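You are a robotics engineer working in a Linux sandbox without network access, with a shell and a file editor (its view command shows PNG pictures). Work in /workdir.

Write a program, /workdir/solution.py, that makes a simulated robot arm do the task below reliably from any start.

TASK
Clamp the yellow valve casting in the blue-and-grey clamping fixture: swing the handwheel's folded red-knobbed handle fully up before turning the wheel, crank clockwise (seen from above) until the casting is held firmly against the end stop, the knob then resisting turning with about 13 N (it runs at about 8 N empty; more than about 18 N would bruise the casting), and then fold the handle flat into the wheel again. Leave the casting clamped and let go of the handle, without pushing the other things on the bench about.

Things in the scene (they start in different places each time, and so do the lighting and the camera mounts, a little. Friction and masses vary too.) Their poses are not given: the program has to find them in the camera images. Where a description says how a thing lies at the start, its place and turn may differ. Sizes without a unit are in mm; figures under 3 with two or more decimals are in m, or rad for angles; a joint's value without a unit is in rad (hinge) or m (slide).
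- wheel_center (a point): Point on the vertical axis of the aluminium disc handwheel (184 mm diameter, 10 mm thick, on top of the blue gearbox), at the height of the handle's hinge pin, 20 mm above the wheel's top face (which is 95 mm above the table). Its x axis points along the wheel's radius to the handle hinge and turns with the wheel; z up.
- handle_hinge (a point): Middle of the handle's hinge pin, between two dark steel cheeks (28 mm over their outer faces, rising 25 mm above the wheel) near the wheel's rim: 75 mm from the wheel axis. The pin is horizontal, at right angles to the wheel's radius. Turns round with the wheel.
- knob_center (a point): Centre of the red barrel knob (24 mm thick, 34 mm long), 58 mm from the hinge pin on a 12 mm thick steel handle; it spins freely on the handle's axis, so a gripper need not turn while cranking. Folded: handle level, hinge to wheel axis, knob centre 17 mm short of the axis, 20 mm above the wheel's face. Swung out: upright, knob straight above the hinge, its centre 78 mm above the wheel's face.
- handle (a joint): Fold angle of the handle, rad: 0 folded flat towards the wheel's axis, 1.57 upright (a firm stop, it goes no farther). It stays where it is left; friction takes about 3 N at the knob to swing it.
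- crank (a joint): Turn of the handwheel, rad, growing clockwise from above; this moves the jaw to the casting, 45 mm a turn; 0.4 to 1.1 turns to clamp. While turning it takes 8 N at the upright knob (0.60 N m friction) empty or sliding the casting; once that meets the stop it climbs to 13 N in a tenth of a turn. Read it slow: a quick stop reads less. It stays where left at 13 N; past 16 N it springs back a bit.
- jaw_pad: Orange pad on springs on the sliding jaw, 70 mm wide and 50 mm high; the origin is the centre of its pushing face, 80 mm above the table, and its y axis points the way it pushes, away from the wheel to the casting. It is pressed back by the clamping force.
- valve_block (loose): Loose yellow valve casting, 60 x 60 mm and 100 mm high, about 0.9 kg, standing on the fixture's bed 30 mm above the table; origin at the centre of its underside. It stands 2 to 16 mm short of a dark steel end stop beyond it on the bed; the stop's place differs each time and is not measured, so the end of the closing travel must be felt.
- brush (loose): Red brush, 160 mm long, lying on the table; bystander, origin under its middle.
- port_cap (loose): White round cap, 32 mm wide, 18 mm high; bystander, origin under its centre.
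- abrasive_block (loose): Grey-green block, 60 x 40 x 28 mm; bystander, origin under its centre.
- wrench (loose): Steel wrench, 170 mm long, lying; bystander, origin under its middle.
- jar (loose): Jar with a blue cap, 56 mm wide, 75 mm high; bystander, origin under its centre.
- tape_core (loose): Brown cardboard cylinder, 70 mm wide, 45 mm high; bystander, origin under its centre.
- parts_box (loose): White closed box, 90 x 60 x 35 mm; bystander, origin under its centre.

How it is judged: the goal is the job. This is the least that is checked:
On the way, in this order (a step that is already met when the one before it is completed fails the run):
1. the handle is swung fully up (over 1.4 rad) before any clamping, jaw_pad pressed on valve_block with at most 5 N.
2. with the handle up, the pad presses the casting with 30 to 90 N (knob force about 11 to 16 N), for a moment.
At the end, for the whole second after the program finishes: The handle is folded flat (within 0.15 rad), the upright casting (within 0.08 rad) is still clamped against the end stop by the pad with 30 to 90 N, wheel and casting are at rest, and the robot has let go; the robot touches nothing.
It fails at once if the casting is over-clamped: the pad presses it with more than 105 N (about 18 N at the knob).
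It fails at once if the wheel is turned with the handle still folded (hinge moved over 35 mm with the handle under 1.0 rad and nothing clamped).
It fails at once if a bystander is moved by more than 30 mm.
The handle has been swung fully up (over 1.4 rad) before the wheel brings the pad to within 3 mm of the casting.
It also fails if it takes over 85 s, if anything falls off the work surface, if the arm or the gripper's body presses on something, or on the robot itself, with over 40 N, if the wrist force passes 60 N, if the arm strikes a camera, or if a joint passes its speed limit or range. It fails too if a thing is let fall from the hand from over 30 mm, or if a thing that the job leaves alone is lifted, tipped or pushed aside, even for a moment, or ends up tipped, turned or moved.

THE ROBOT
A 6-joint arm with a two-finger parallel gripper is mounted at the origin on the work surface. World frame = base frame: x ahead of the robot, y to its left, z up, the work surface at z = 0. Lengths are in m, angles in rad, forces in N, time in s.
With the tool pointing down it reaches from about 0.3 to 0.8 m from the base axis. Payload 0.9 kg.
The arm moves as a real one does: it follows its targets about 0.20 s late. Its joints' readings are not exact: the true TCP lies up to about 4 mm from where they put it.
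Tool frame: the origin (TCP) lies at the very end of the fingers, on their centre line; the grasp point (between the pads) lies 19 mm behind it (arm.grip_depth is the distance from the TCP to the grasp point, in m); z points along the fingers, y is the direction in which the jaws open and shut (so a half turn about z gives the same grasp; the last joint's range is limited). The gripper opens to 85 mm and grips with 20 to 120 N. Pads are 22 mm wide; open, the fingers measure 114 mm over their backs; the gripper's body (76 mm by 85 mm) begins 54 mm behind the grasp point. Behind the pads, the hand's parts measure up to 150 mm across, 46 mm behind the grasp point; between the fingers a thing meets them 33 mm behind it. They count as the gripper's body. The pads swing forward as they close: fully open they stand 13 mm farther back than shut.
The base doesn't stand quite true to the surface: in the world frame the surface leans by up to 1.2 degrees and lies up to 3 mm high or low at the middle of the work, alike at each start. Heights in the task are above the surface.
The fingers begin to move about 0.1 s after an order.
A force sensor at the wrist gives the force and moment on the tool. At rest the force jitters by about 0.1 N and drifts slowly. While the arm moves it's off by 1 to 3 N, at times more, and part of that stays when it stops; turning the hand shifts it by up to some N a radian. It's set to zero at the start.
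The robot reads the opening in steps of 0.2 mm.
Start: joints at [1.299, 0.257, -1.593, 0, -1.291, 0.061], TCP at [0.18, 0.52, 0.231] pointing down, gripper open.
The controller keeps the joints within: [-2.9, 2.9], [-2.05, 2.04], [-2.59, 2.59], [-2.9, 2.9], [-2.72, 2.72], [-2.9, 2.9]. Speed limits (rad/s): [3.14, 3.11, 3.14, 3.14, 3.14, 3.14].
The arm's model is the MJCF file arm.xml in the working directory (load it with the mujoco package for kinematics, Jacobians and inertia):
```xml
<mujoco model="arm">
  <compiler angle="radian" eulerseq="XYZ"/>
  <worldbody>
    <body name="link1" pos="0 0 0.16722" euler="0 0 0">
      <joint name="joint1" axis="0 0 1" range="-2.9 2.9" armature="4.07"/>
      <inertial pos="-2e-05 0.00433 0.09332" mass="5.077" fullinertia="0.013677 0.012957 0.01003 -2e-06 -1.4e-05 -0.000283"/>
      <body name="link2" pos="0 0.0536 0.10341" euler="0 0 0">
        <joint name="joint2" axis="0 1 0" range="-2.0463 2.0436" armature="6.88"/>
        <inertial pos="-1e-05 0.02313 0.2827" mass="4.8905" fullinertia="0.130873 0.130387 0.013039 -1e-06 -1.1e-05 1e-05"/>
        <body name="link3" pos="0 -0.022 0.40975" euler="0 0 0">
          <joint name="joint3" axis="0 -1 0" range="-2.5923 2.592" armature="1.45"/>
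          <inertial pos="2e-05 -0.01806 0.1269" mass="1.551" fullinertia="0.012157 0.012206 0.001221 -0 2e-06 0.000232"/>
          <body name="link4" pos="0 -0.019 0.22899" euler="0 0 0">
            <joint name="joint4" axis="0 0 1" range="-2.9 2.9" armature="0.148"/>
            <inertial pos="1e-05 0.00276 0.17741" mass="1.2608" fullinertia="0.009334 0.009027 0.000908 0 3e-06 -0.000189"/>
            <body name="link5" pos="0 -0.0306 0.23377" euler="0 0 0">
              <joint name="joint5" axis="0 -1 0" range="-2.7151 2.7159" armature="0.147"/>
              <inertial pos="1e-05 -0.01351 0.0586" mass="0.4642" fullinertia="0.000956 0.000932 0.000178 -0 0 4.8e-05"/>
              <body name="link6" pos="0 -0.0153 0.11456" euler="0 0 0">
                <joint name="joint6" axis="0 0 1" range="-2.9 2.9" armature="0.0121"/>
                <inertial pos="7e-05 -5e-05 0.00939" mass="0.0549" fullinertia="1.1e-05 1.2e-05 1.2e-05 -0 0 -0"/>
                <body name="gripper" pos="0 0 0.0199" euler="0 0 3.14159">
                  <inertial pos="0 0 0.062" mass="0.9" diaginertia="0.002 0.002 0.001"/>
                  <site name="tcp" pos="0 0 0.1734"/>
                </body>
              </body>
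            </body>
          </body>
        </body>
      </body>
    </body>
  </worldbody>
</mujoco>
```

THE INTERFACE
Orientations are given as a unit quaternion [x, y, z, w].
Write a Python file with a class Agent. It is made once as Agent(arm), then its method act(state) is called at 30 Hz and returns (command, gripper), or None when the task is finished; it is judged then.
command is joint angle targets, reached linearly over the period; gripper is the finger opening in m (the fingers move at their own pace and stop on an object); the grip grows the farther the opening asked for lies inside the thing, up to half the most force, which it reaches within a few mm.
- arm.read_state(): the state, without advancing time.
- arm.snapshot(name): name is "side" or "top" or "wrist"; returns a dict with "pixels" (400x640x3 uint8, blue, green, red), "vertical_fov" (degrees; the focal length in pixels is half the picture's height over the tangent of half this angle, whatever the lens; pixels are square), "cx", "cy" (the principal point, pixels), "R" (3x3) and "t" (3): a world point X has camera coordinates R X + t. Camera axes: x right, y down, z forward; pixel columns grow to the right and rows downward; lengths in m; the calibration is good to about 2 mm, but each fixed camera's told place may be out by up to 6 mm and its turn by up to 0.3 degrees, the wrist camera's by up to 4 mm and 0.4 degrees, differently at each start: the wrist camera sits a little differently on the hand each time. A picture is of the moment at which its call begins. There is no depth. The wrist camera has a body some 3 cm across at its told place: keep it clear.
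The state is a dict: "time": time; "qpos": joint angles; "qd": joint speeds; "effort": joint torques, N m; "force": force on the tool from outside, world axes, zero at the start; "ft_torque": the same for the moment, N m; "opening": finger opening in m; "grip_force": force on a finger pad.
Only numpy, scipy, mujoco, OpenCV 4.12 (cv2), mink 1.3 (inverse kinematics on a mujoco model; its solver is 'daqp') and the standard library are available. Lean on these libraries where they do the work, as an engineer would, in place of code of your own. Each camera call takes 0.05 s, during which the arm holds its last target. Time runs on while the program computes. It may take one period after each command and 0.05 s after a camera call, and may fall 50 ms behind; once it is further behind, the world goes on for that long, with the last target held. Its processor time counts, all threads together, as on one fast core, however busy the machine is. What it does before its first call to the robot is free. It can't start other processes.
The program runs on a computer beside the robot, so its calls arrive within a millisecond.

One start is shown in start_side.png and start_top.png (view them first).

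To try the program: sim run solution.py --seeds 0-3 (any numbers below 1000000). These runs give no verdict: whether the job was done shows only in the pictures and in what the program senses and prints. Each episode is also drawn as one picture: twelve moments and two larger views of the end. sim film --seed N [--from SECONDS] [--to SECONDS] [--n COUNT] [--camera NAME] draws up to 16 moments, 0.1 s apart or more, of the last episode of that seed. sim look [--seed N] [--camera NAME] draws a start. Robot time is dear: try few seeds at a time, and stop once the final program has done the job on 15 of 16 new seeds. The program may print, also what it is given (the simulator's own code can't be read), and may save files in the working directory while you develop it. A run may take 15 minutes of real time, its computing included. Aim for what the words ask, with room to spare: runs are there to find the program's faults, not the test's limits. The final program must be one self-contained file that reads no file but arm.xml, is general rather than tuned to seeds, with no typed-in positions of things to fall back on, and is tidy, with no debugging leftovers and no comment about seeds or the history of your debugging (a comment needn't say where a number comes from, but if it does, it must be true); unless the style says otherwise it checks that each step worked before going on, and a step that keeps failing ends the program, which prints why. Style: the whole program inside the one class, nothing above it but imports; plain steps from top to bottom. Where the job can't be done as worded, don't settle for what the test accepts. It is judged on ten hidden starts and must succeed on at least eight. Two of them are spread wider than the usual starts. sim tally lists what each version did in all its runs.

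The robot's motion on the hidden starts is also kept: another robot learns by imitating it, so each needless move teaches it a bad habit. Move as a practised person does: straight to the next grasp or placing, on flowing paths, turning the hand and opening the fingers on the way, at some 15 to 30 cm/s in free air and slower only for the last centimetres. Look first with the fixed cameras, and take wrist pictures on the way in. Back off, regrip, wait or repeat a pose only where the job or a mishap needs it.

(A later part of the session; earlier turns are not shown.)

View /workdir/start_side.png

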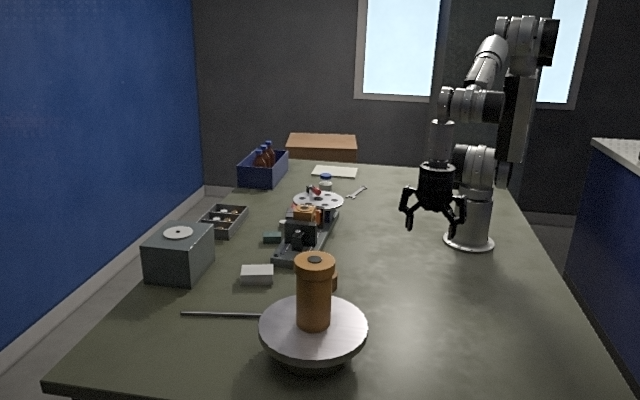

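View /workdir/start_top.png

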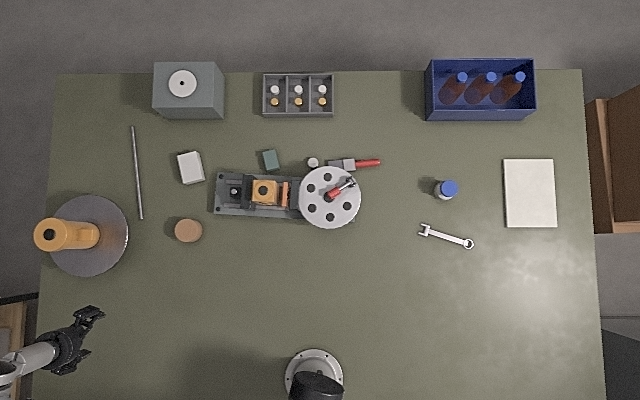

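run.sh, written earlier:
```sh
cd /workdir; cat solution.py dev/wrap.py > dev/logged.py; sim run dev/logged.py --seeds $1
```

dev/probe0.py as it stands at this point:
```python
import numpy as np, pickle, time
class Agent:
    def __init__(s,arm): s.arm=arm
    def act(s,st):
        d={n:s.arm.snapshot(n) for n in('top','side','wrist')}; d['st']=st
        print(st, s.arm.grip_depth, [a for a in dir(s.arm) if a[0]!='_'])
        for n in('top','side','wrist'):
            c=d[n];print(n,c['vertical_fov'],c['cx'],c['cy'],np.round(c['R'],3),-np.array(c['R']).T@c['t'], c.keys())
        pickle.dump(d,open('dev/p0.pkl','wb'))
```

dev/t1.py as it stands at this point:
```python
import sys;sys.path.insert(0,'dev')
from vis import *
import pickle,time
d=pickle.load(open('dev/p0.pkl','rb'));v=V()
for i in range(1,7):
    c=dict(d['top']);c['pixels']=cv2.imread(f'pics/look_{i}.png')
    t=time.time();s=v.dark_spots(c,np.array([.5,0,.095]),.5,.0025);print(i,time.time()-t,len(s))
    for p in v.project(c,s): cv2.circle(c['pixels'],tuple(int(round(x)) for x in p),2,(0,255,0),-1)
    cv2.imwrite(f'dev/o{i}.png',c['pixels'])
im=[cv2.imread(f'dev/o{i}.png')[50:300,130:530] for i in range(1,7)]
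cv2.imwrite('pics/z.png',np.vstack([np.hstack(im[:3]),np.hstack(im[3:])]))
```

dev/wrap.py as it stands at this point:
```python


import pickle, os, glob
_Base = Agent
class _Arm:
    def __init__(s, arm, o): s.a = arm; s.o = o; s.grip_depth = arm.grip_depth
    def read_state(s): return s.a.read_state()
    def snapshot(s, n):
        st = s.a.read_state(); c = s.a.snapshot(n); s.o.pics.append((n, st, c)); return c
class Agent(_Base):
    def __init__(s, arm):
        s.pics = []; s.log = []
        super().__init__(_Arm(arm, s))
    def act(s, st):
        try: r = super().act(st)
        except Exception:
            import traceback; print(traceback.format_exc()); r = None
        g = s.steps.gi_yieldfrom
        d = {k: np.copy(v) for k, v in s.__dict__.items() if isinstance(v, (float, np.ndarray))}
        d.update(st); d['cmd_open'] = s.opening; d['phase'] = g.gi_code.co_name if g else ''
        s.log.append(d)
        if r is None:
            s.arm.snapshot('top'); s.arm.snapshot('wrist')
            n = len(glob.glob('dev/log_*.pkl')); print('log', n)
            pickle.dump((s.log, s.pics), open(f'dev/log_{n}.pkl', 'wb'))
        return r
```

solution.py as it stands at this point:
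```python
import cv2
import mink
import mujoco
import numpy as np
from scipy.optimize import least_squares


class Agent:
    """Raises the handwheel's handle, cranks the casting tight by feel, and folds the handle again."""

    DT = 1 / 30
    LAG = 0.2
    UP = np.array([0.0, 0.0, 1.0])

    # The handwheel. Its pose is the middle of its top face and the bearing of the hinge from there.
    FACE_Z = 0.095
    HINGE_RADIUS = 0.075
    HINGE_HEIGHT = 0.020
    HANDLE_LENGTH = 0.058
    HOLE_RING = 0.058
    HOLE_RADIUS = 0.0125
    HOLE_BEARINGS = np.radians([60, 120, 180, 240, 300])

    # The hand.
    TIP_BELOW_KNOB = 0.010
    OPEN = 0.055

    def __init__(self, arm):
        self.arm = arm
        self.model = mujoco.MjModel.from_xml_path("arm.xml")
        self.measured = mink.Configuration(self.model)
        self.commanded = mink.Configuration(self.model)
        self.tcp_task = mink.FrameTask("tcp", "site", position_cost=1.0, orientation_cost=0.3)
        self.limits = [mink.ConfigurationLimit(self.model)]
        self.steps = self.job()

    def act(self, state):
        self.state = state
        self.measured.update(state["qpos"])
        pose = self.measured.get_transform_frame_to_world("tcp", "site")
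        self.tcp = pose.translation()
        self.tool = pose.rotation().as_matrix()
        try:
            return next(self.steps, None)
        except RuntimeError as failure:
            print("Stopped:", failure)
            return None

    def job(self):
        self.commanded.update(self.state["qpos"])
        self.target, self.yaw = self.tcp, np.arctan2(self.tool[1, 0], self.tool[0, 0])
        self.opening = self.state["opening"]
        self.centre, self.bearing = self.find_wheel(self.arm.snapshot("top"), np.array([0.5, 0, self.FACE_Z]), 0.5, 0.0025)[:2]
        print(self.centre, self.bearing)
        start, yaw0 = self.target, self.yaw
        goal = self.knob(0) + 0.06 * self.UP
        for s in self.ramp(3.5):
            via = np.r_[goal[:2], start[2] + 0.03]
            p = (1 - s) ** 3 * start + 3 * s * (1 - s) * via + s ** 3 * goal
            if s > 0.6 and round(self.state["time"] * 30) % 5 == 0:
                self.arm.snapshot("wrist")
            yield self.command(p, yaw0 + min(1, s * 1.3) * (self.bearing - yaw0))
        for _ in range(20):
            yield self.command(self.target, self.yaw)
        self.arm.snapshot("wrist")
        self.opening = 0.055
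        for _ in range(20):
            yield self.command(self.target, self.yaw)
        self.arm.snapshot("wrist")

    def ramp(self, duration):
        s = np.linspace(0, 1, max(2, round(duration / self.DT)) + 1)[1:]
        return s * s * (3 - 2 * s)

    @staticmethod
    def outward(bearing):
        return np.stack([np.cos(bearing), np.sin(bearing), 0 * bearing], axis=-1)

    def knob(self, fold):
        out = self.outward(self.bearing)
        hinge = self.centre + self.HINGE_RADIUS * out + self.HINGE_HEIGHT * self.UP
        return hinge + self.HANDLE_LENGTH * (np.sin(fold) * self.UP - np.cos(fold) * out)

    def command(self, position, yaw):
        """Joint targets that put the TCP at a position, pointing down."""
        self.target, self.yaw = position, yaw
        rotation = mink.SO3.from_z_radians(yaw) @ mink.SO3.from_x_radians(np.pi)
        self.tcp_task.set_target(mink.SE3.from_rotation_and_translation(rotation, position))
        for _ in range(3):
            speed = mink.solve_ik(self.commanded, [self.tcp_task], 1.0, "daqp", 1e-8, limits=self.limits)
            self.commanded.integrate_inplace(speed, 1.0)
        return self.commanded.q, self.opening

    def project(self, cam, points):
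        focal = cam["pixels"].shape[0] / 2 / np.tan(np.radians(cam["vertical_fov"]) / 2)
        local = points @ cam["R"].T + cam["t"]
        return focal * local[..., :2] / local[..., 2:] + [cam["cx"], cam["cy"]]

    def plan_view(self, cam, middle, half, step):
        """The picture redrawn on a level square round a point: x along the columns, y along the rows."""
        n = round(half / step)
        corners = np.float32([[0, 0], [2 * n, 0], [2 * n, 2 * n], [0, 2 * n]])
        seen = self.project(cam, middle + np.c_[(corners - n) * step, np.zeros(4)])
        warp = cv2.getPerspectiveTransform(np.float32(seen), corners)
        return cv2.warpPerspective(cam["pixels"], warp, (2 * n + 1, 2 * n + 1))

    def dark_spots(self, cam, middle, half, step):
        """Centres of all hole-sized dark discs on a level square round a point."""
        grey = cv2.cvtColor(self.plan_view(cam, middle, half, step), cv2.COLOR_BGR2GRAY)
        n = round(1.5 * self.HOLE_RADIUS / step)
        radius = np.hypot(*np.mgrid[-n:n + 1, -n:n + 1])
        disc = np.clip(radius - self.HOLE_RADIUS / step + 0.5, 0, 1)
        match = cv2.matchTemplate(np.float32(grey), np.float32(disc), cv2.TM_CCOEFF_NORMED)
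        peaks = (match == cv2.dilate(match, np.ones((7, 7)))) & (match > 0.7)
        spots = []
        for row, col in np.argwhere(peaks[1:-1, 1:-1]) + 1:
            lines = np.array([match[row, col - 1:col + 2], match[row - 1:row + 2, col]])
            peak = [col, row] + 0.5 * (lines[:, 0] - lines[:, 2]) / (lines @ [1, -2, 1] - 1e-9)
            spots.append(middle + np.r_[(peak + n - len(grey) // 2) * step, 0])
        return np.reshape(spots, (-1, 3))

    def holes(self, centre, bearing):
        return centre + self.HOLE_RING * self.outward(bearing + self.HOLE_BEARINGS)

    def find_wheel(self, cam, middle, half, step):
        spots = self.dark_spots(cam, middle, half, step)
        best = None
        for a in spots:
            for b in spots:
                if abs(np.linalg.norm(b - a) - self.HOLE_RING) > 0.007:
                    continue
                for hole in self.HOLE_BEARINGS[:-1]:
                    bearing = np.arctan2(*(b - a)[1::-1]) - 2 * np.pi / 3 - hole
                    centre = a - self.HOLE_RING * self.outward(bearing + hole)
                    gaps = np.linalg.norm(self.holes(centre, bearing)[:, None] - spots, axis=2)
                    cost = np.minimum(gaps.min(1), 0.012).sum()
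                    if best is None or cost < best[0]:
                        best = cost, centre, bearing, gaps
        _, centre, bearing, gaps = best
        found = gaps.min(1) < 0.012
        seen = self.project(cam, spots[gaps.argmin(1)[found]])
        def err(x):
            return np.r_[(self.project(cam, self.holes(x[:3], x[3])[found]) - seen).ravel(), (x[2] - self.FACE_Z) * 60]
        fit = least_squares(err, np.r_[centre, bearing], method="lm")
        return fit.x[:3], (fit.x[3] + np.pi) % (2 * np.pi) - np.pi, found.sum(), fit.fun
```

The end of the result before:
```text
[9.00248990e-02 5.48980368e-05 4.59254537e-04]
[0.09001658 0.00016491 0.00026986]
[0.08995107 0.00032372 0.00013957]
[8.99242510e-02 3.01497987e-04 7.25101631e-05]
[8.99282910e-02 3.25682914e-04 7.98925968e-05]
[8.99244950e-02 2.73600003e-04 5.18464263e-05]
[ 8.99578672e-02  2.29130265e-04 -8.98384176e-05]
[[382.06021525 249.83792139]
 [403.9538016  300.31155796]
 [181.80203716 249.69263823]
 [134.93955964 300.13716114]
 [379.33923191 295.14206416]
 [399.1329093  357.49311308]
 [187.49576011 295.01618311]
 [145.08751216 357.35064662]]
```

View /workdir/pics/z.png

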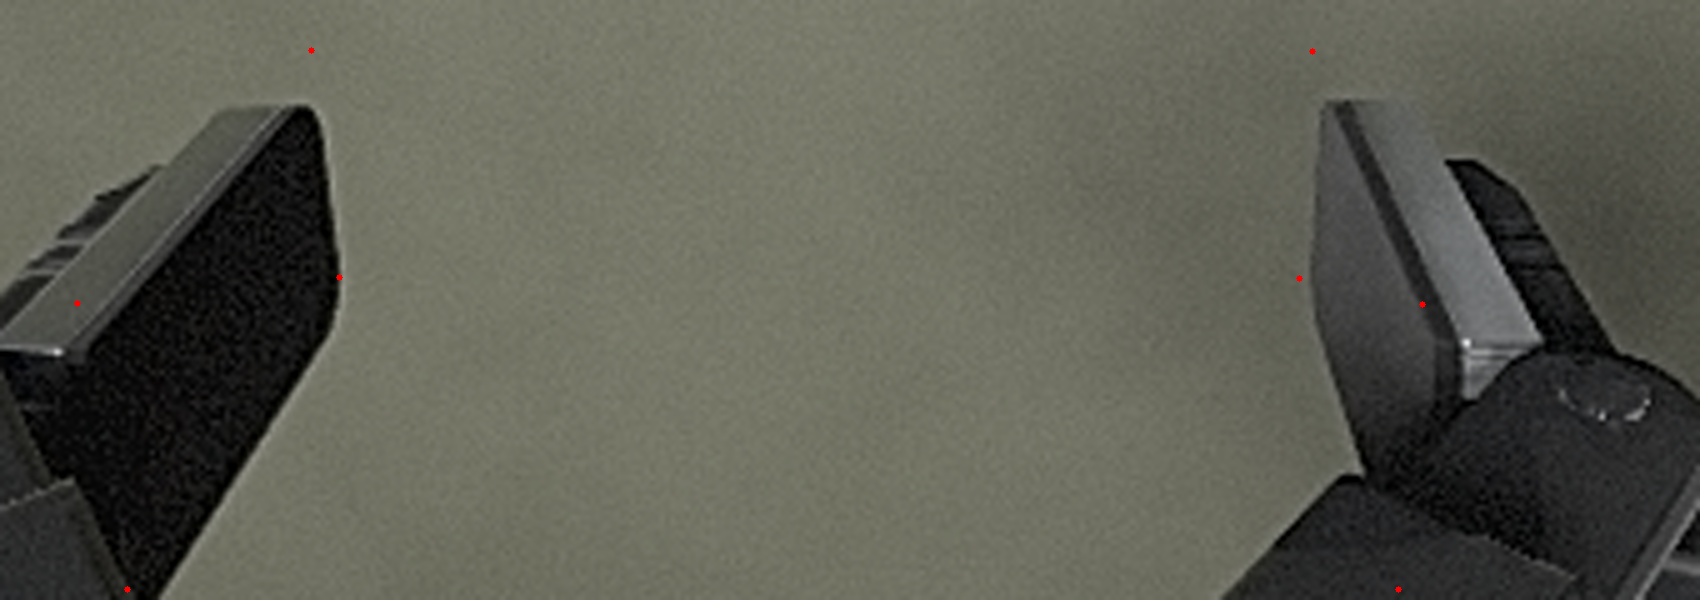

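```bash
cd /workdir; python - <<'E'
s=open('solution.py').read()
vis=s[s.index('    def project('):s.index('    def find_wheel(')]
head='''import cv2
import mink
import mujoco
import numpy as np
from scipy.ndimage import map_coordinates
from scipy.optimize import least_squares


class Agent:
    """Raises the handwheel's handle, cranks the casting tight by feel, and folds the handle again."""

    DT = 1 / 30
    UP = np.array([0.0, 0.0, 1.0])

    # The handwheel. Its pose is the middle of its top face and the bearing of the hinge from there.
    FACE_Z = 0.095
    HINGE_RADIUS = 0.075
    HINGE_HEIGHT = 0.020
    HANDLE_LENGTH = 0.058
    UPRIGHT = np.pi / 2
    KNOB_WIDTH = 0.024
    HOLE_RING = 0.058
    HOLE_RADIUS = 0.0125
    HOLE_BEARINGS = np.radians([60, 120, 180, 240, 300])

    # The hand.
    TIP_BELOW_KNOB = 0.011
    OPEN = 0.055
    LIGHT_GRIP = 0.0225
    FIRM_GRIP = 0.020
    GIVE = 0.0004  # m/s by which the hand yields per newton of side force

    def __init__(self, arm):
        self.arm = arm
        self.model = mujoco.MjModel.from_xml_path("arm.xml")
        self.measured = mink.Configuration(self.model)
        self.commanded = mink.Configuration(self.model)
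        self.tcp_task = mink.FrameTask("tcp", "site", position_cost=1.0, orientation_cost=0.3)
        self.limits = [mink.ConfigurationLimit(self.model)]
        self.force_zero = np.zeros(3)
        self.steps = self.job()

    def act(self, state):
        self.state = state
        self.measured.update(state["qpos"])
        pose = self.measured.get_transform_frame_to_world("tcp", "site")
        self.tcp, self.tool = pose.translation(), pose.rotation().as_matrix()
        self.force = state["force"] - self.force_zero
        try:
            return next(self.steps, None)
        except RuntimeError as failure:
            print("Stopped:", failure)
            return None

    # ---- The job ----

    def job(self):
        self.commanded.update(self.state["qpos"])
        self.target, self.yaw = self.tcp, np.arctan2(self.tool[1, 0], self.tool[0, 0])
        self.opening = self.state["opening"]
        self.camera_shift = self.calibrate_wrist_camera()
        print("shift", self.camera_shift)
        self.centre, self.bearing = self.find_wheel(self.arm.snapshot("top"), np.array([0.5, 0, self.FACE_Z]), 0.5, 0.0025)
        print(self.centre, self.bearing)
        yield from self.reach_knob()
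        print(self.centre, self.bearing)
        yield from self.grasp_knob()
        yield from self.swing_handle(0.0, self.UPRIGHT)
        yield from self.crank()
        yield from self.square_hand()
        yield from self.swing_handle(self.UPRIGHT, 0.0)
        yield from self.let_go()

    def reach_knob(self):
        start, start_yaw = self.target, self.yaw
        goal = self.grasp_point(0.0)
        yaw = self.squared_yaw(np.arctan2(goal[1], goal[0]))
        seen = False
        for s in self.ramp(4.2):
            if not seen and np.linalg.norm((self.tcp - goal)[:2]) < 0.04:
                self.centre, self.bearing = self.find_wheel(self.wrist_picture(), self.centre, 0.11, 0.001)
                self.opening, seen = self.OPEN, True
            goal += 0.2 * (self.grasp_point(0.0) - goal)
            yaw += 0.2 * (self.squared_yaw(yaw) - yaw)
            across = 1 - (1 - min(1, s / 0.9)) ** 2
            height = start[2] + (goal[2] - start[2]) * s ** 8
            position = np.r_[(start + across * (goal - start))[:2], height]
            yield self.command(position, start_yaw + across * (yaw - start_yaw))

    def grasp_knob(self):
        for _ in range(6):
            yield self.hold(0.0)
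        self.force_zero = self.state["force"]
        self.opening = self.LIGHT_GRIP
        for _ in range(25):
            self.give_way(self.force, self.forward(self.bearing))
            yield self.hold(0.0)

    def swing_handle(self, start, end):
        for s in self.ramp(2.0):
            fold = start + s * (end - start)
            along = np.sin(fold) * self.UP - np.cos(fold) * self.outward(self.bearing)
            self.give_way(self.force, along, self.forward(self.bearing))
            yield self.hold(fold)
        for _ in range(10):
            yield self.hold(end)

    def crank(self):
        self.opening = self.FIRM_GRIP
        speed, resistance, start = 0.0, 0.0, self.bearing
        while resistance < 13 and start - self.bearing < 7.6:
            actual = np.arctan2(*(self.tcp - self.centre)[1::-1])
            out = self.outward(actual)
            resistance += 0.25 * (-self.force @ self.forward(actual) - resistance)
            self.give_way(self.force + 2 * out, out, self.UP)
            wanted = np.interp(resistance, [10, 12], [0.8, 0.2])
            speed += np.clip(wanted - speed, -0.1, 0.05)
            self.bearing -= speed * self.DT
            yield self.hold(self.UPRIGHT)
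        print("turned", (start - self.bearing) / 2 / np.pi)
        for _ in range(20):
            yield self.hold(self.UPRIGHT)

    def square_hand(self):
        self.opening = self.LIGHT_GRIP
        start, end = self.yaw, self.squared_yaw(self.yaw)
        for s in self.ramp(0.5 + abs(end - start)):
            self.give_way(self.force, self.forward(self.bearing), self.UP)
            self.yaw = start + s * (end - start)
            yield self.hold(self.UPRIGHT)

    def let_go(self):
        self.opening = self.OPEN
        for _ in range(10):
            yield self.hold(0.0)
        start = self.target
        for s in self.ramp(1.0):
            yield self.command(start + 0.1 * s * self.UP, self.yaw)
        for _ in range(10):
            yield self.command(self.target, self.yaw)

    # ---- Motion ----

    def ramp(self, duration):
        """Fractions from 0 to 1, one a period, starting and ending at rest."""
        s = np.linspace(0, 1, max(2, round(duration / self.DT)) + 1)[1:]
        return s * s * (3 - 2 * s)

    @staticmethod
    def outward(bearing):
        return np.stack([np.cos(bearing), np.sin(bearing), 0 * bearing], axis=-1)

    def forward(self, bearing):
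        """The way the hinge moves when the wheel turns clockwise."""
        return self.outward(bearing - np.pi / 2)

    def knob(self, fold):
        out = self.outward(self.bearing)
        hinge = self.centre + self.HINGE_RADIUS * out + self.HINGE_HEIGHT * self.UP
        return hinge + self.HANDLE_LENGTH * (np.sin(fold) * self.UP - np.cos(fold) * out)

    def grasp_point(self, fold):
        return self.knob(fold) - self.TIP_BELOW_KNOB * self.UP

    def squared_yaw(self, near):
        """The nearest yaw at which the jaws close along the hinge pin."""
        return near + (self.bearing - near + np.pi / 2) % np.pi - np.pi / 2

    def give_way(self, force, *directions):
        """Shift the model of the wheel so as to relieve the force in the given directions."""
        for direction in directions:
            self.centre = self.centre + self.GIVE * self.DT * (force @ direction) * direction

    def hold(self, fold):
        return self.command(self.grasp_point(fold), self.yaw)

'''
cmd=s[s.index('    def command('):s.index('    def project(')]
tail='''    def calibrate_wrist_camera(self):
        """How far the open pads' outlines appear from their true place, in the tool frame."""
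        cam = self.arm.snapshot("wrist")
        image = cv2.GaussianBlur(np.log(np.float32(cam["pixels"]) + 20), (0, 0), 1.2)
        slope = np.stack([cv2.Sobel(image, -1, 1, 0), cv2.Sobel(image, -1, 0, 1)], axis=-1)
        edges = np.array([[[0.011, 0.0437, -0.013], [0.011, 0.0490, -0.013]],
                          [[0.009, 0.0427, -0.013], [-0.009, 0.0427, -0.013]],
                          [[-0.011, 0.0427, -0.016], [-0.011, 0.0427, -0.030]]])
        edges = np.concatenate([edges, edges * [1, -1, 1]])
        points = np.linspace(edges[:, 0], edges[:, 1], 6, axis=1)
        ends = self.project(cam, self.tcp + edges @ self.tool.T)
        normals = (ends[:, 1] - ends[:, 0]) @ [[0, 1], [-1, 0]]
        normals /= np.linalg.norm(normals, axis=1, keepdims=True)
        contrast = [np.sqrt(np.abs(slope[200:] @ np.float32(n)).sum(-1)) for n in normals]
        shift = np.zeros(3)
        for reach in (0.006, 0.0015):
            shifts = shift + reach * np.mgrid[-1:1:13j, -1:1:13j, -1:1:13j].reshape(3, -1).T
            score = 0
            for edge, strength in zip(points, contrast):
                u, v = self.project(cam, self.tcp + (edge + shifts[:, None]) @ self.tool.T).T
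                score += map_coordinates(strength, [v - 200, u], order=1).sum(0)
            shift = shifts[score.argmax()]
        return shift

    def wrist_picture(self):
        cam = self.arm.snapshot("wrist")
        return {**cam, "t": cam["t"] + cam["R"] @ self.tool @ self.camera_shift}

'''
fw=s[s.index('    def find_wheel('):].replace(", found.sum(), fit.fun","")
open('solution.py','w').write(head+cmd+vis+tail+fw)
E
for s in 1 2 3 4 5 6 7 8 9; do sim look --seed $s --camera wrist; done
cat > dev/t4.py <<'E'
import sys;sys.path.insert(0,'.')
from solution import *
import pickle,time
d=pickle.load(open('dev/p0.pkl','rb'))
class A:
    def snapshot(s,n): return c
a=Agent(A());a.measured.update(d['st']['qpos']);T=a.measured.get_transform_frame_to_world('tcp','site');a.tool=T.rotation().as_matrix();a.tcp=T.translation()
ims=[]
for i in [7]+list(range(9,18)):
    c=dict(d['wrist']);c['pixels']=cv2.imread(f'pics/look_{i}.png')
    t=time.time();sh=a.calibrate_wrist_camera();print(sh*1000,time.time()-t)
    pts=np.array([[x,y,z] for x in(.011,-.011) for y in (.0427,-.0427) for z in (-.013,-.03)])
    uv=a.project(c,a.tcp+(pts+sh)@a.tool.T)
    im=cv2.resize(c['pixels'][225:345,130:450],None,fx=2.5,fy=2.5,interpolation=cv2.INTER_CUBIC)
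    for u in uv: cv2.circle(im,tuple(int(x) for x in (u+.5-[130,225])*2.5),2,(0,0,255),-1)
    ims.append(im)
cv2.imwrite('pics/z.png',np.vstack([np.hstack(ims[i:i+2]) for i in range(0,10,2)]))
E
python dev/t4.py
```

View /workdir/pics/z.png

```text
picture: /workdir/pics/look_9.png
picture: /workdir/pics/look_10.png
picture: /workdir/pics/look_11.png
picture: /workdir/pics/look_12.png
picture: /workdir/pics/look_13.png
picture: /workdir/pics/look_14.png
picture: /workdir/pics/look_15.png
picture: /workdir/pics/look_16.png
picture: /workdir/pics/look_17.png
[-3.    0.75 -2.75] 0.10230779647827148
[-2.75 -3.25 -1.75] 0.09210944175720215
[-4.25  0.   -0.25] 0.09186196327209473
[-1.   -0.25 -3.  ] 0.09027099609375
[-0.75 -0.75  2.5 ] 0.09622645378112793
[1.75 0.5  0.5 ] 0.09993362426757812
[-1.25  0.75 -4.25] 0.09564566612243652
[-1.25 -1.5  -2.25] 0.0948333740234375
[-2. -2. -2.] 0.094329833984375
[-1.  1. -2.] 0.0971982479095459
```

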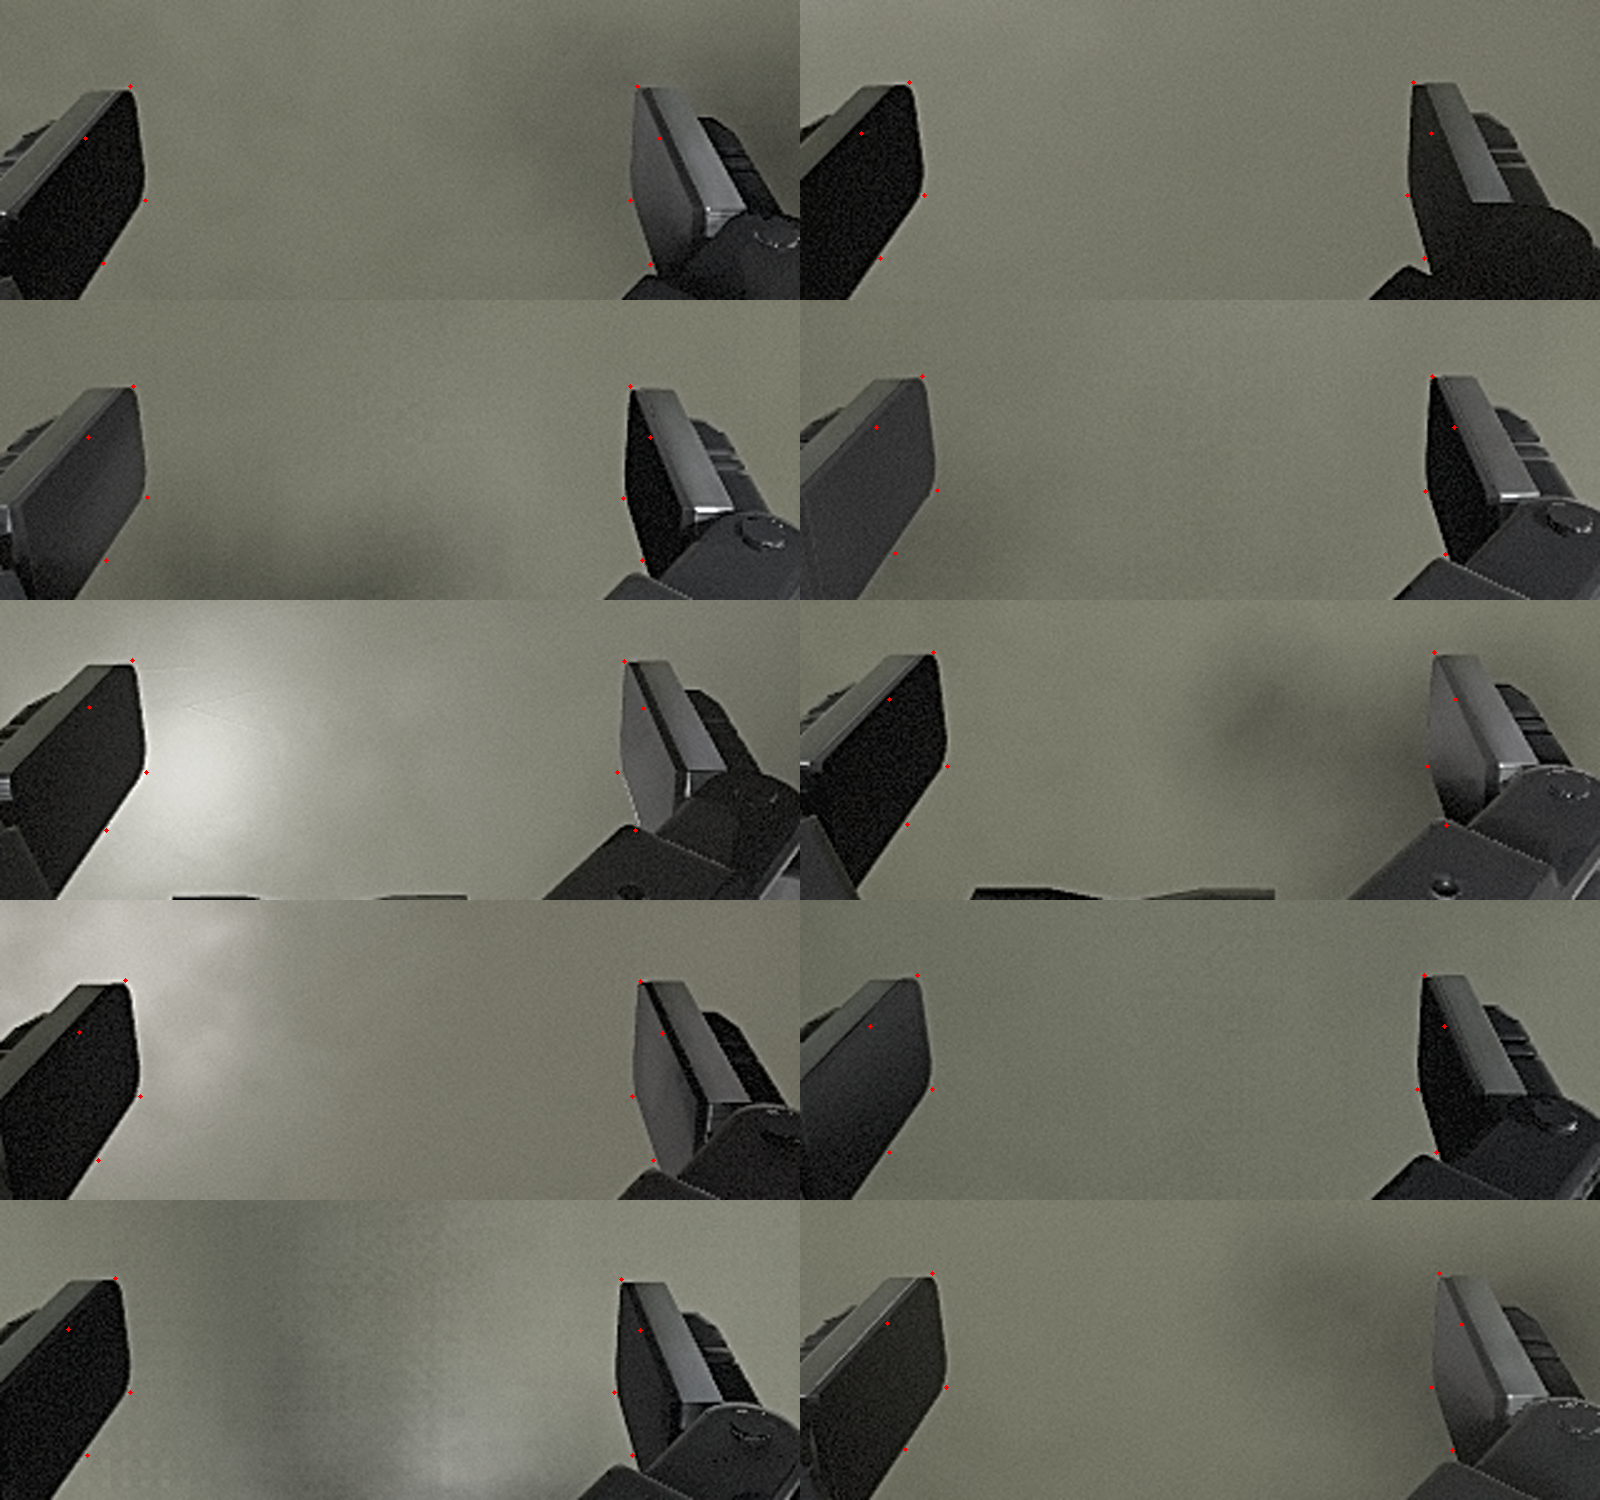

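```bash
cd /workdir; sh dev/run.sh 0; cat > dev/plot.py <<'E'
import sys,pickle,numpy as np,cv2
def panel(t,ys,names,W=1500,H=230):
    im=np.full((H,W,3),255,np.uint8);ys=np.array(ys);lo,hi=np.nanmin(ys),np.nanmax(ys);hi+=1e-6
    st=10**np.floor(np.log10((hi-lo)/2.5));st*=2 if (hi-lo)/st>12 else 1
    X=lambda t_:40+(t_-t[0])/(t[-1]-t[0])*(W-50);Y=lambda y:H-15-(y-lo)/(hi-lo)*(H-25)
    for g in np.arange(np.ceil(lo/st)*st,hi,st): cv2.line(im,(40,int(Y(g))),(W,int(Y(g))),(220,)*3);cv2.putText(im,f'{g:.3g}',(0,int(Y(g))+4),0,.4,(0,0,0))
    for g in range(int(t[0])+1,int(t[-1])+1): cv2.line(im,(int(X(g)),0),(int(X(g)),H),(220,)*3);cv2.putText(im,str(g),(int(X(g)),H-2),0,.4,(0,0,0))
    for i,(y,n) in enumerate(zip(ys,names)):
        c=[(0,0,220),(0,150,0),(220,0,0),(0,0,0),(200,0,200),(0,160,220)][i%6];cv2.polylines(im,[np.int32(np.c_[X(t),Y(y)])],False,c,1,16);cv2.putText(im,n,(60+130*i,14),0,.5,c)
    return im
def load(n):
    log,pics=pickle.load(open(f'dev/log_{n}.pkl','rb'));log=log[1:]
    return {k:np.array([l[k] for l in log]) for k in log[0]},pics
if __name__=='__main__':
    L,_=load(sys.argv[1]);t=L['time'];b=L['bearing']
    ba=np.interp(t-.2,t,b);out=np.c_[np.cos(ba),np.sin(ba),0*ba];fw=np.c_[np.sin(ba),-np.cos(ba),0*ba]
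    F=L['force']-L['force_zero'];dot=lambda a,b:(a*b).sum(1)
    M=L['ft_torque'];i0=np.argmax(L['phase']=='grasp_knob')+6;M=M-M[i0];Fm=np.c_[-M[:,1],M[:,0],0*t]/.165
    c=L['centre']-L['centre'][i0];c[:i0]=0
    lag=np.array([np.interp(t-.2,t,L['target'][:,i]) for i in range(3)]).T;e=(L['tcp']-lag)*1e3;e[:i0-6]=0
    P=[panel(t,[-dot(F,fw),dot(F,out),F[:,2],-dot(Fm,fw),dot(Fm,out)],['resist','radial','z','resistM','radialM'],H=400),panel(t,c.T*1e3,['cx','cy','cz']),panel(t,[dot(e,fw),dot(e,out),e[:,2]],['e fw','e out','ez']),panel(t,[L['grip_force'],np.minimum(L['opening']*1e3,40)],['grip','open']),panel(t,[b,L['yaw'],L['tcp'][:,2]*10],['bearing','yaw','z*10'])]
    cv2.imwrite('pics/z.png',np.vstack(P))
E
python dev/plot.py 1
```

View /workdir/pics/z.png

```text
seed 0: ran (23.82 s)
  peaks (forces smoothed over 0.04 s; joint_speed as a share of its limit): {'wrist_N': 25.11, 'joint_speed': 0.25}
  printed:
    shift [-0.003    0.00075 -0.00275]
    [ 0.48061495 -0.06532438  0.09580597] 0.12328827446253765
    [ 0.47327938 -0.0635968   0.09242283] 0.12710142339050723
    turned 1.0910825168139855
    log 1
seed 0 drawn, picture: /workdir/pics/film_3_0.png
1 run
```

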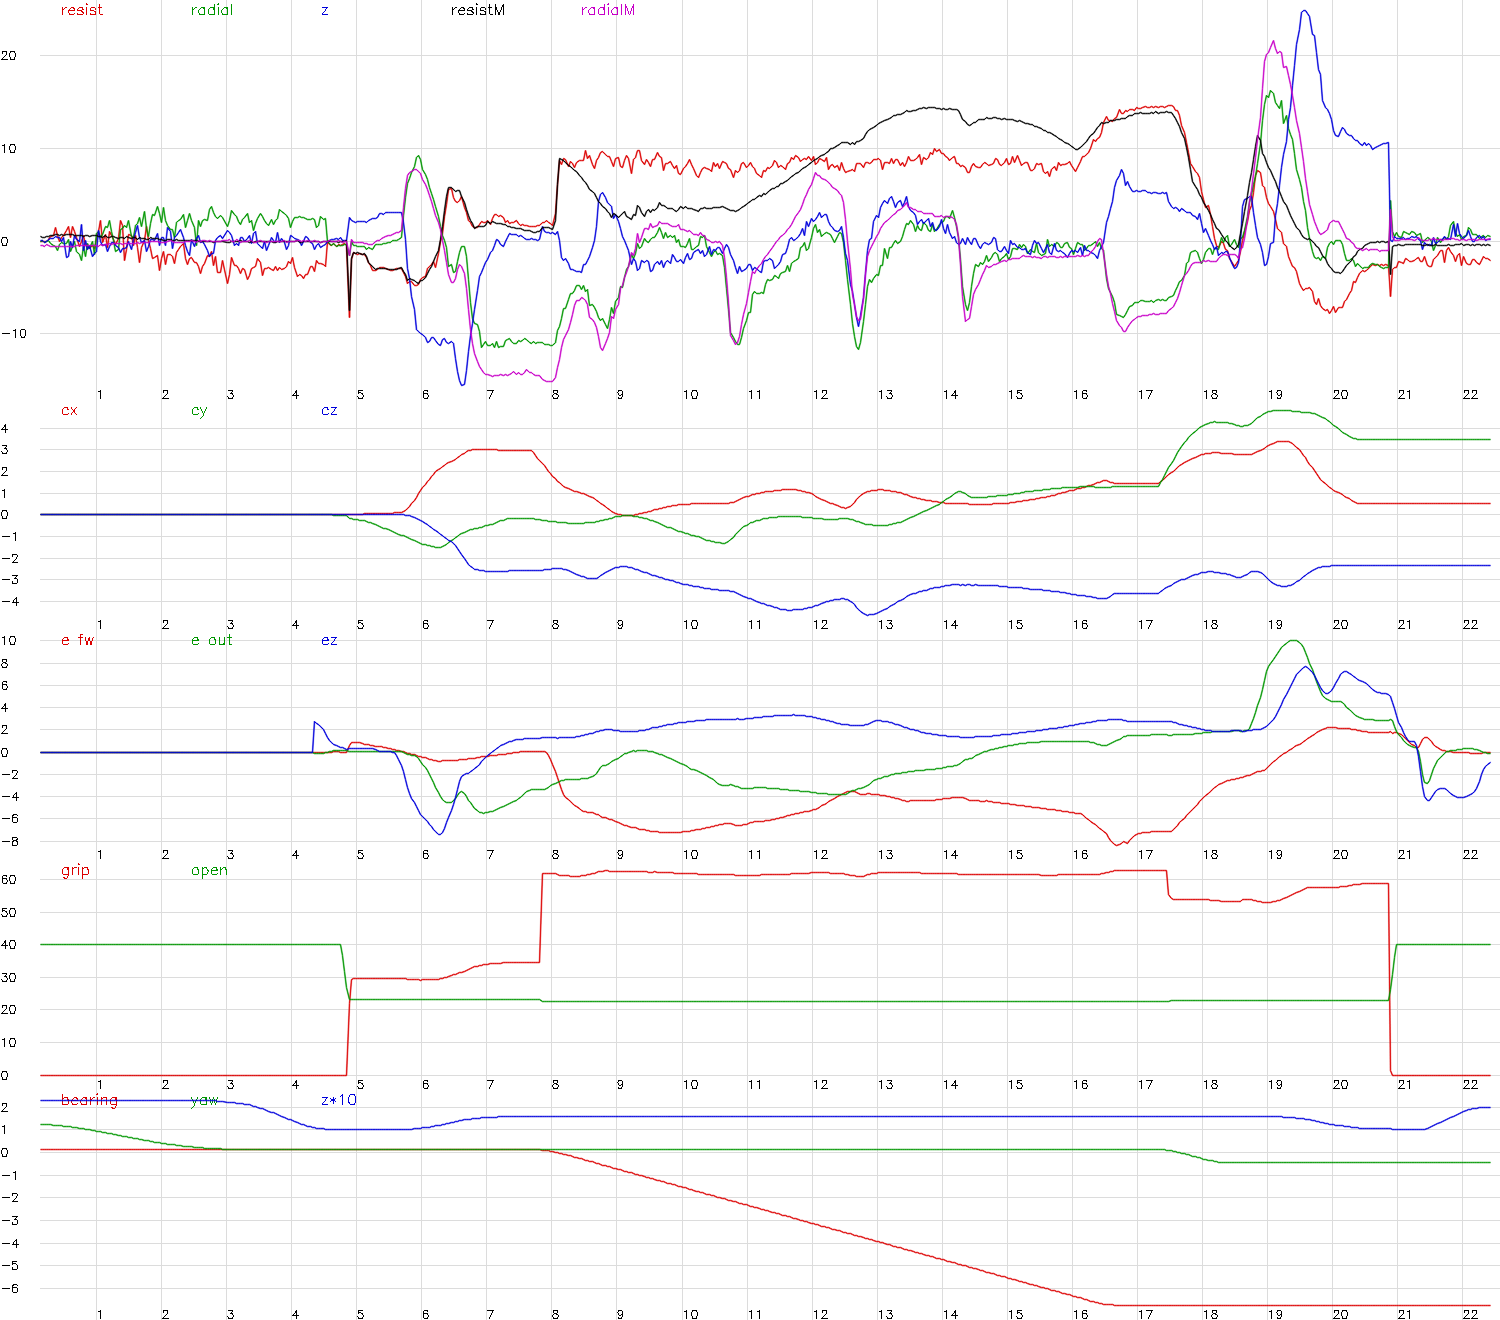

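View /workdir/pics/film_3_0.png

```bash
cd /workdir; sim film --seed 0 --from 4.5 --to 22 --n 16 --camera wrist; python - <<'E'
import sys;sys.path.insert(0,'dev')
from plot import *
L,p=load(1)
for i in list(range(130,150,2))+list(range(160,245,6))+list(range(505,625,8)): print(L['time'][i].round(2),L['cmd_open'][i],L['opening'][i],L['grip_force'][i].round(1),((L['tcp'][i]-L['target'][i])*1e3).round(1))
E
```

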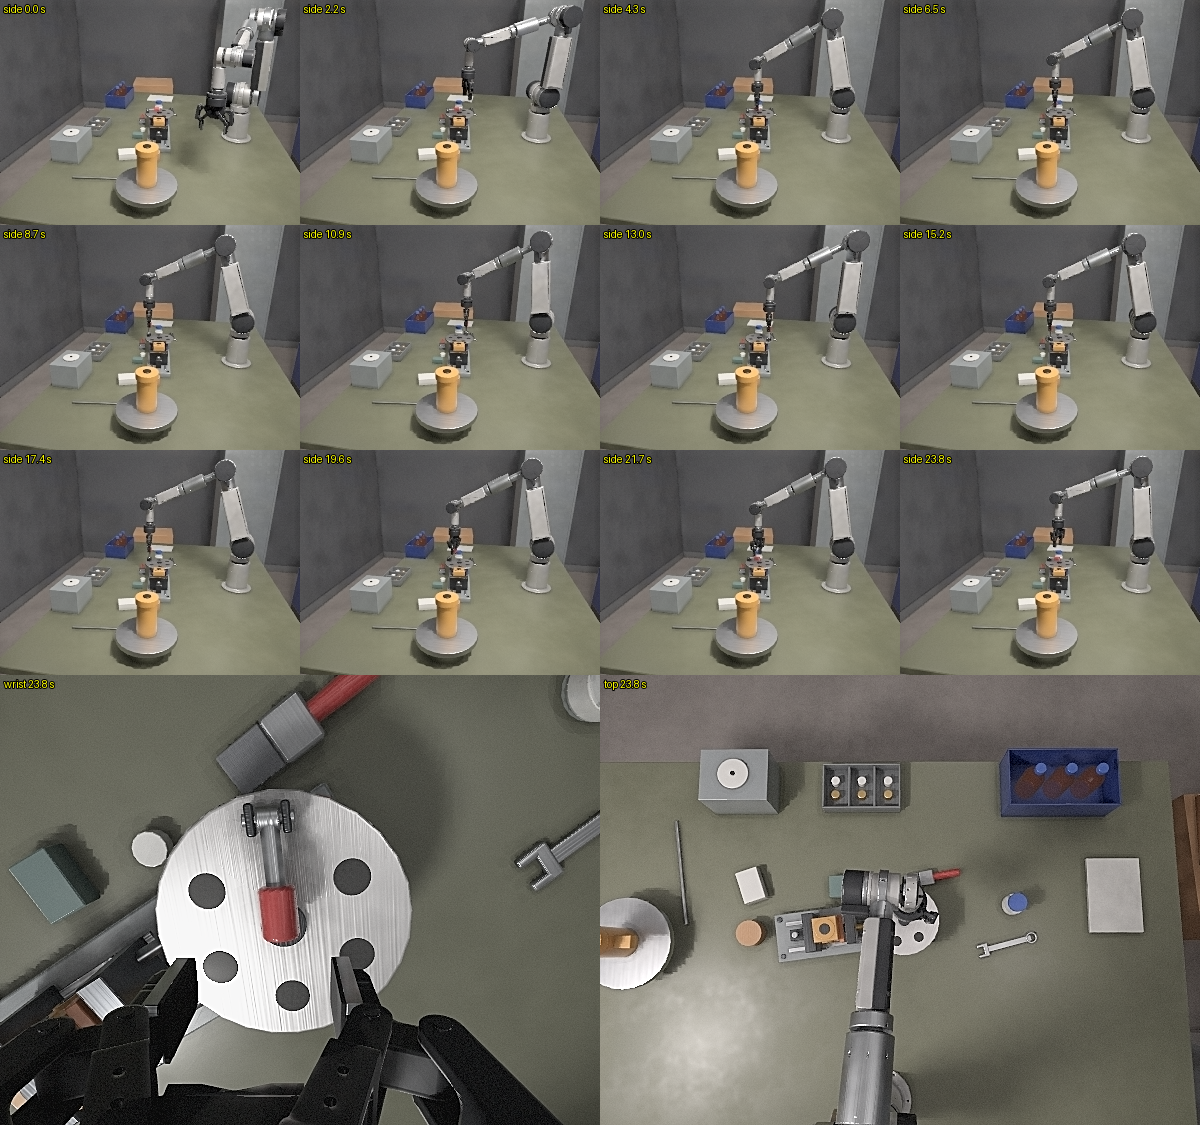

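```text
picture: /workdir/pics/part_0_0.png
4.52 0.055 0.055 0.0 [-0.1  0.   1.7]
4.58 0.0225 0.055 0.0 [0. 0. 1.]
4.65 0.0225 0.055 0.0 [0.1 0.1 0.7]
4.72 0.0225 0.0468 0.0 [0.2 0.1 0.5]
4.78 0.0225 0.0368 0.0 [0.1 0.1 0.4]
4.85 0.0225 0.0268 0.0 [0.1 0.1 0.3]
4.92 0.0225 0.023200000000000002 29.5 [ 0.1 -0.7  0.3]
4.98 0.0225 0.023200000000000002 29.6 [ 0.1 -0.7  0.3]
5.05 0.0225 0.023200000000000002 29.6 [ 0.1 -0.6  0.3]
5.12 0.0225 0.023200000000000002 29.6 [ 0.1 -0.6  0.3]
5.52 0.0225 0.023200000000000002 29.7 [ 0.  -0.  -1.8]
5.72 0.0225 0.023200000000000002 29.6 [-0.6  0.1 -8. ]
5.92 0.0225 0.023200000000000002 29.2 [ -3.3   0.3 -14.2]
6.12 0.0225 0.023200000000000002 29.3 [ -7.7  -0.  -17.2]
6.32 0.0225 0.023200000000000002 29.7 [-12.8  -0.7 -17.6]
6.52 0.0225 0.023200000000000002 31.0 [-14.8  -1.5 -12.4]
6.72 0.0225 0.023200000000000002 32.4 [-15.9  -1.7  -6.9]
6.92 0.0225 0.023200000000000002 33.8 [-15.7  -1.7  -3.5]
7.12 0.0225 0.023200000000000002 34.3 [-12.6  -1.5  -0.7]
7.32 0.0225 0.023200000000000002 34.5 [-8.  -1.1  0.7]
7.52 0.0225 0.023200000000000002 34.7 [-4.1 -0.6  1.2]
7.72 0.02 0.023200000000000002 34.6 [-3.3 -0.3  1.2]
7.92 0.02 0.022600000000000002 61.9 [-2.9  3.1  1.2]
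8.12 0.02 0.022600000000000002 61.5 [-2.4 10.6  1.2]
8.32 0.02 0.022600000000000002 61.1 [-0.8 16.3  1.5]
17.02 0.02 0.022600000000000002 62.9 [4.5 6.  2.8]
17.28 0.02 0.022600000000000002 62.8 [4.5 5.8 2.8]
17.55 0.0225 0.0228 54.1 [3.9 4.6 2.3]
17.82 0.0225 0.0228 54.0 [3.4 3.3 2. ]
18.08 0.0225 0.0228 53.8 [3.  2.2 1.8]
18.35 0.0225 0.0228 53.4 [2.8 1.6 1.9]
18.62 0.0225 0.0228 53.9 [ 5.7 -0.1  2.1]
18.88 0.0225 0.0228 53.3 [12.7 -4.7  3.4]
19.15 0.0225 0.0228 53.5 [18.  -8.2  8.8]
19.42 0.0225 0.0228 55.8 [18.3 -9.1 15.3]
19.68 0.0225 0.0228 57.7 [13.1 -7.4 17.8]
19.95 0.0225 0.0228 57.7 [ 6.5 -4.9 15.4]
20.22 0.0225 0.0228 58.1 [ 3.6 -3.4 13.4]
20.48 0.0225 0.0228 58.8 [ 2.  -2.8  6.9]
20.75 0.055 0.0228 59.0 [ 1.8 -2.8  5.3]
```

View /workdir/pics/part_0_0.png

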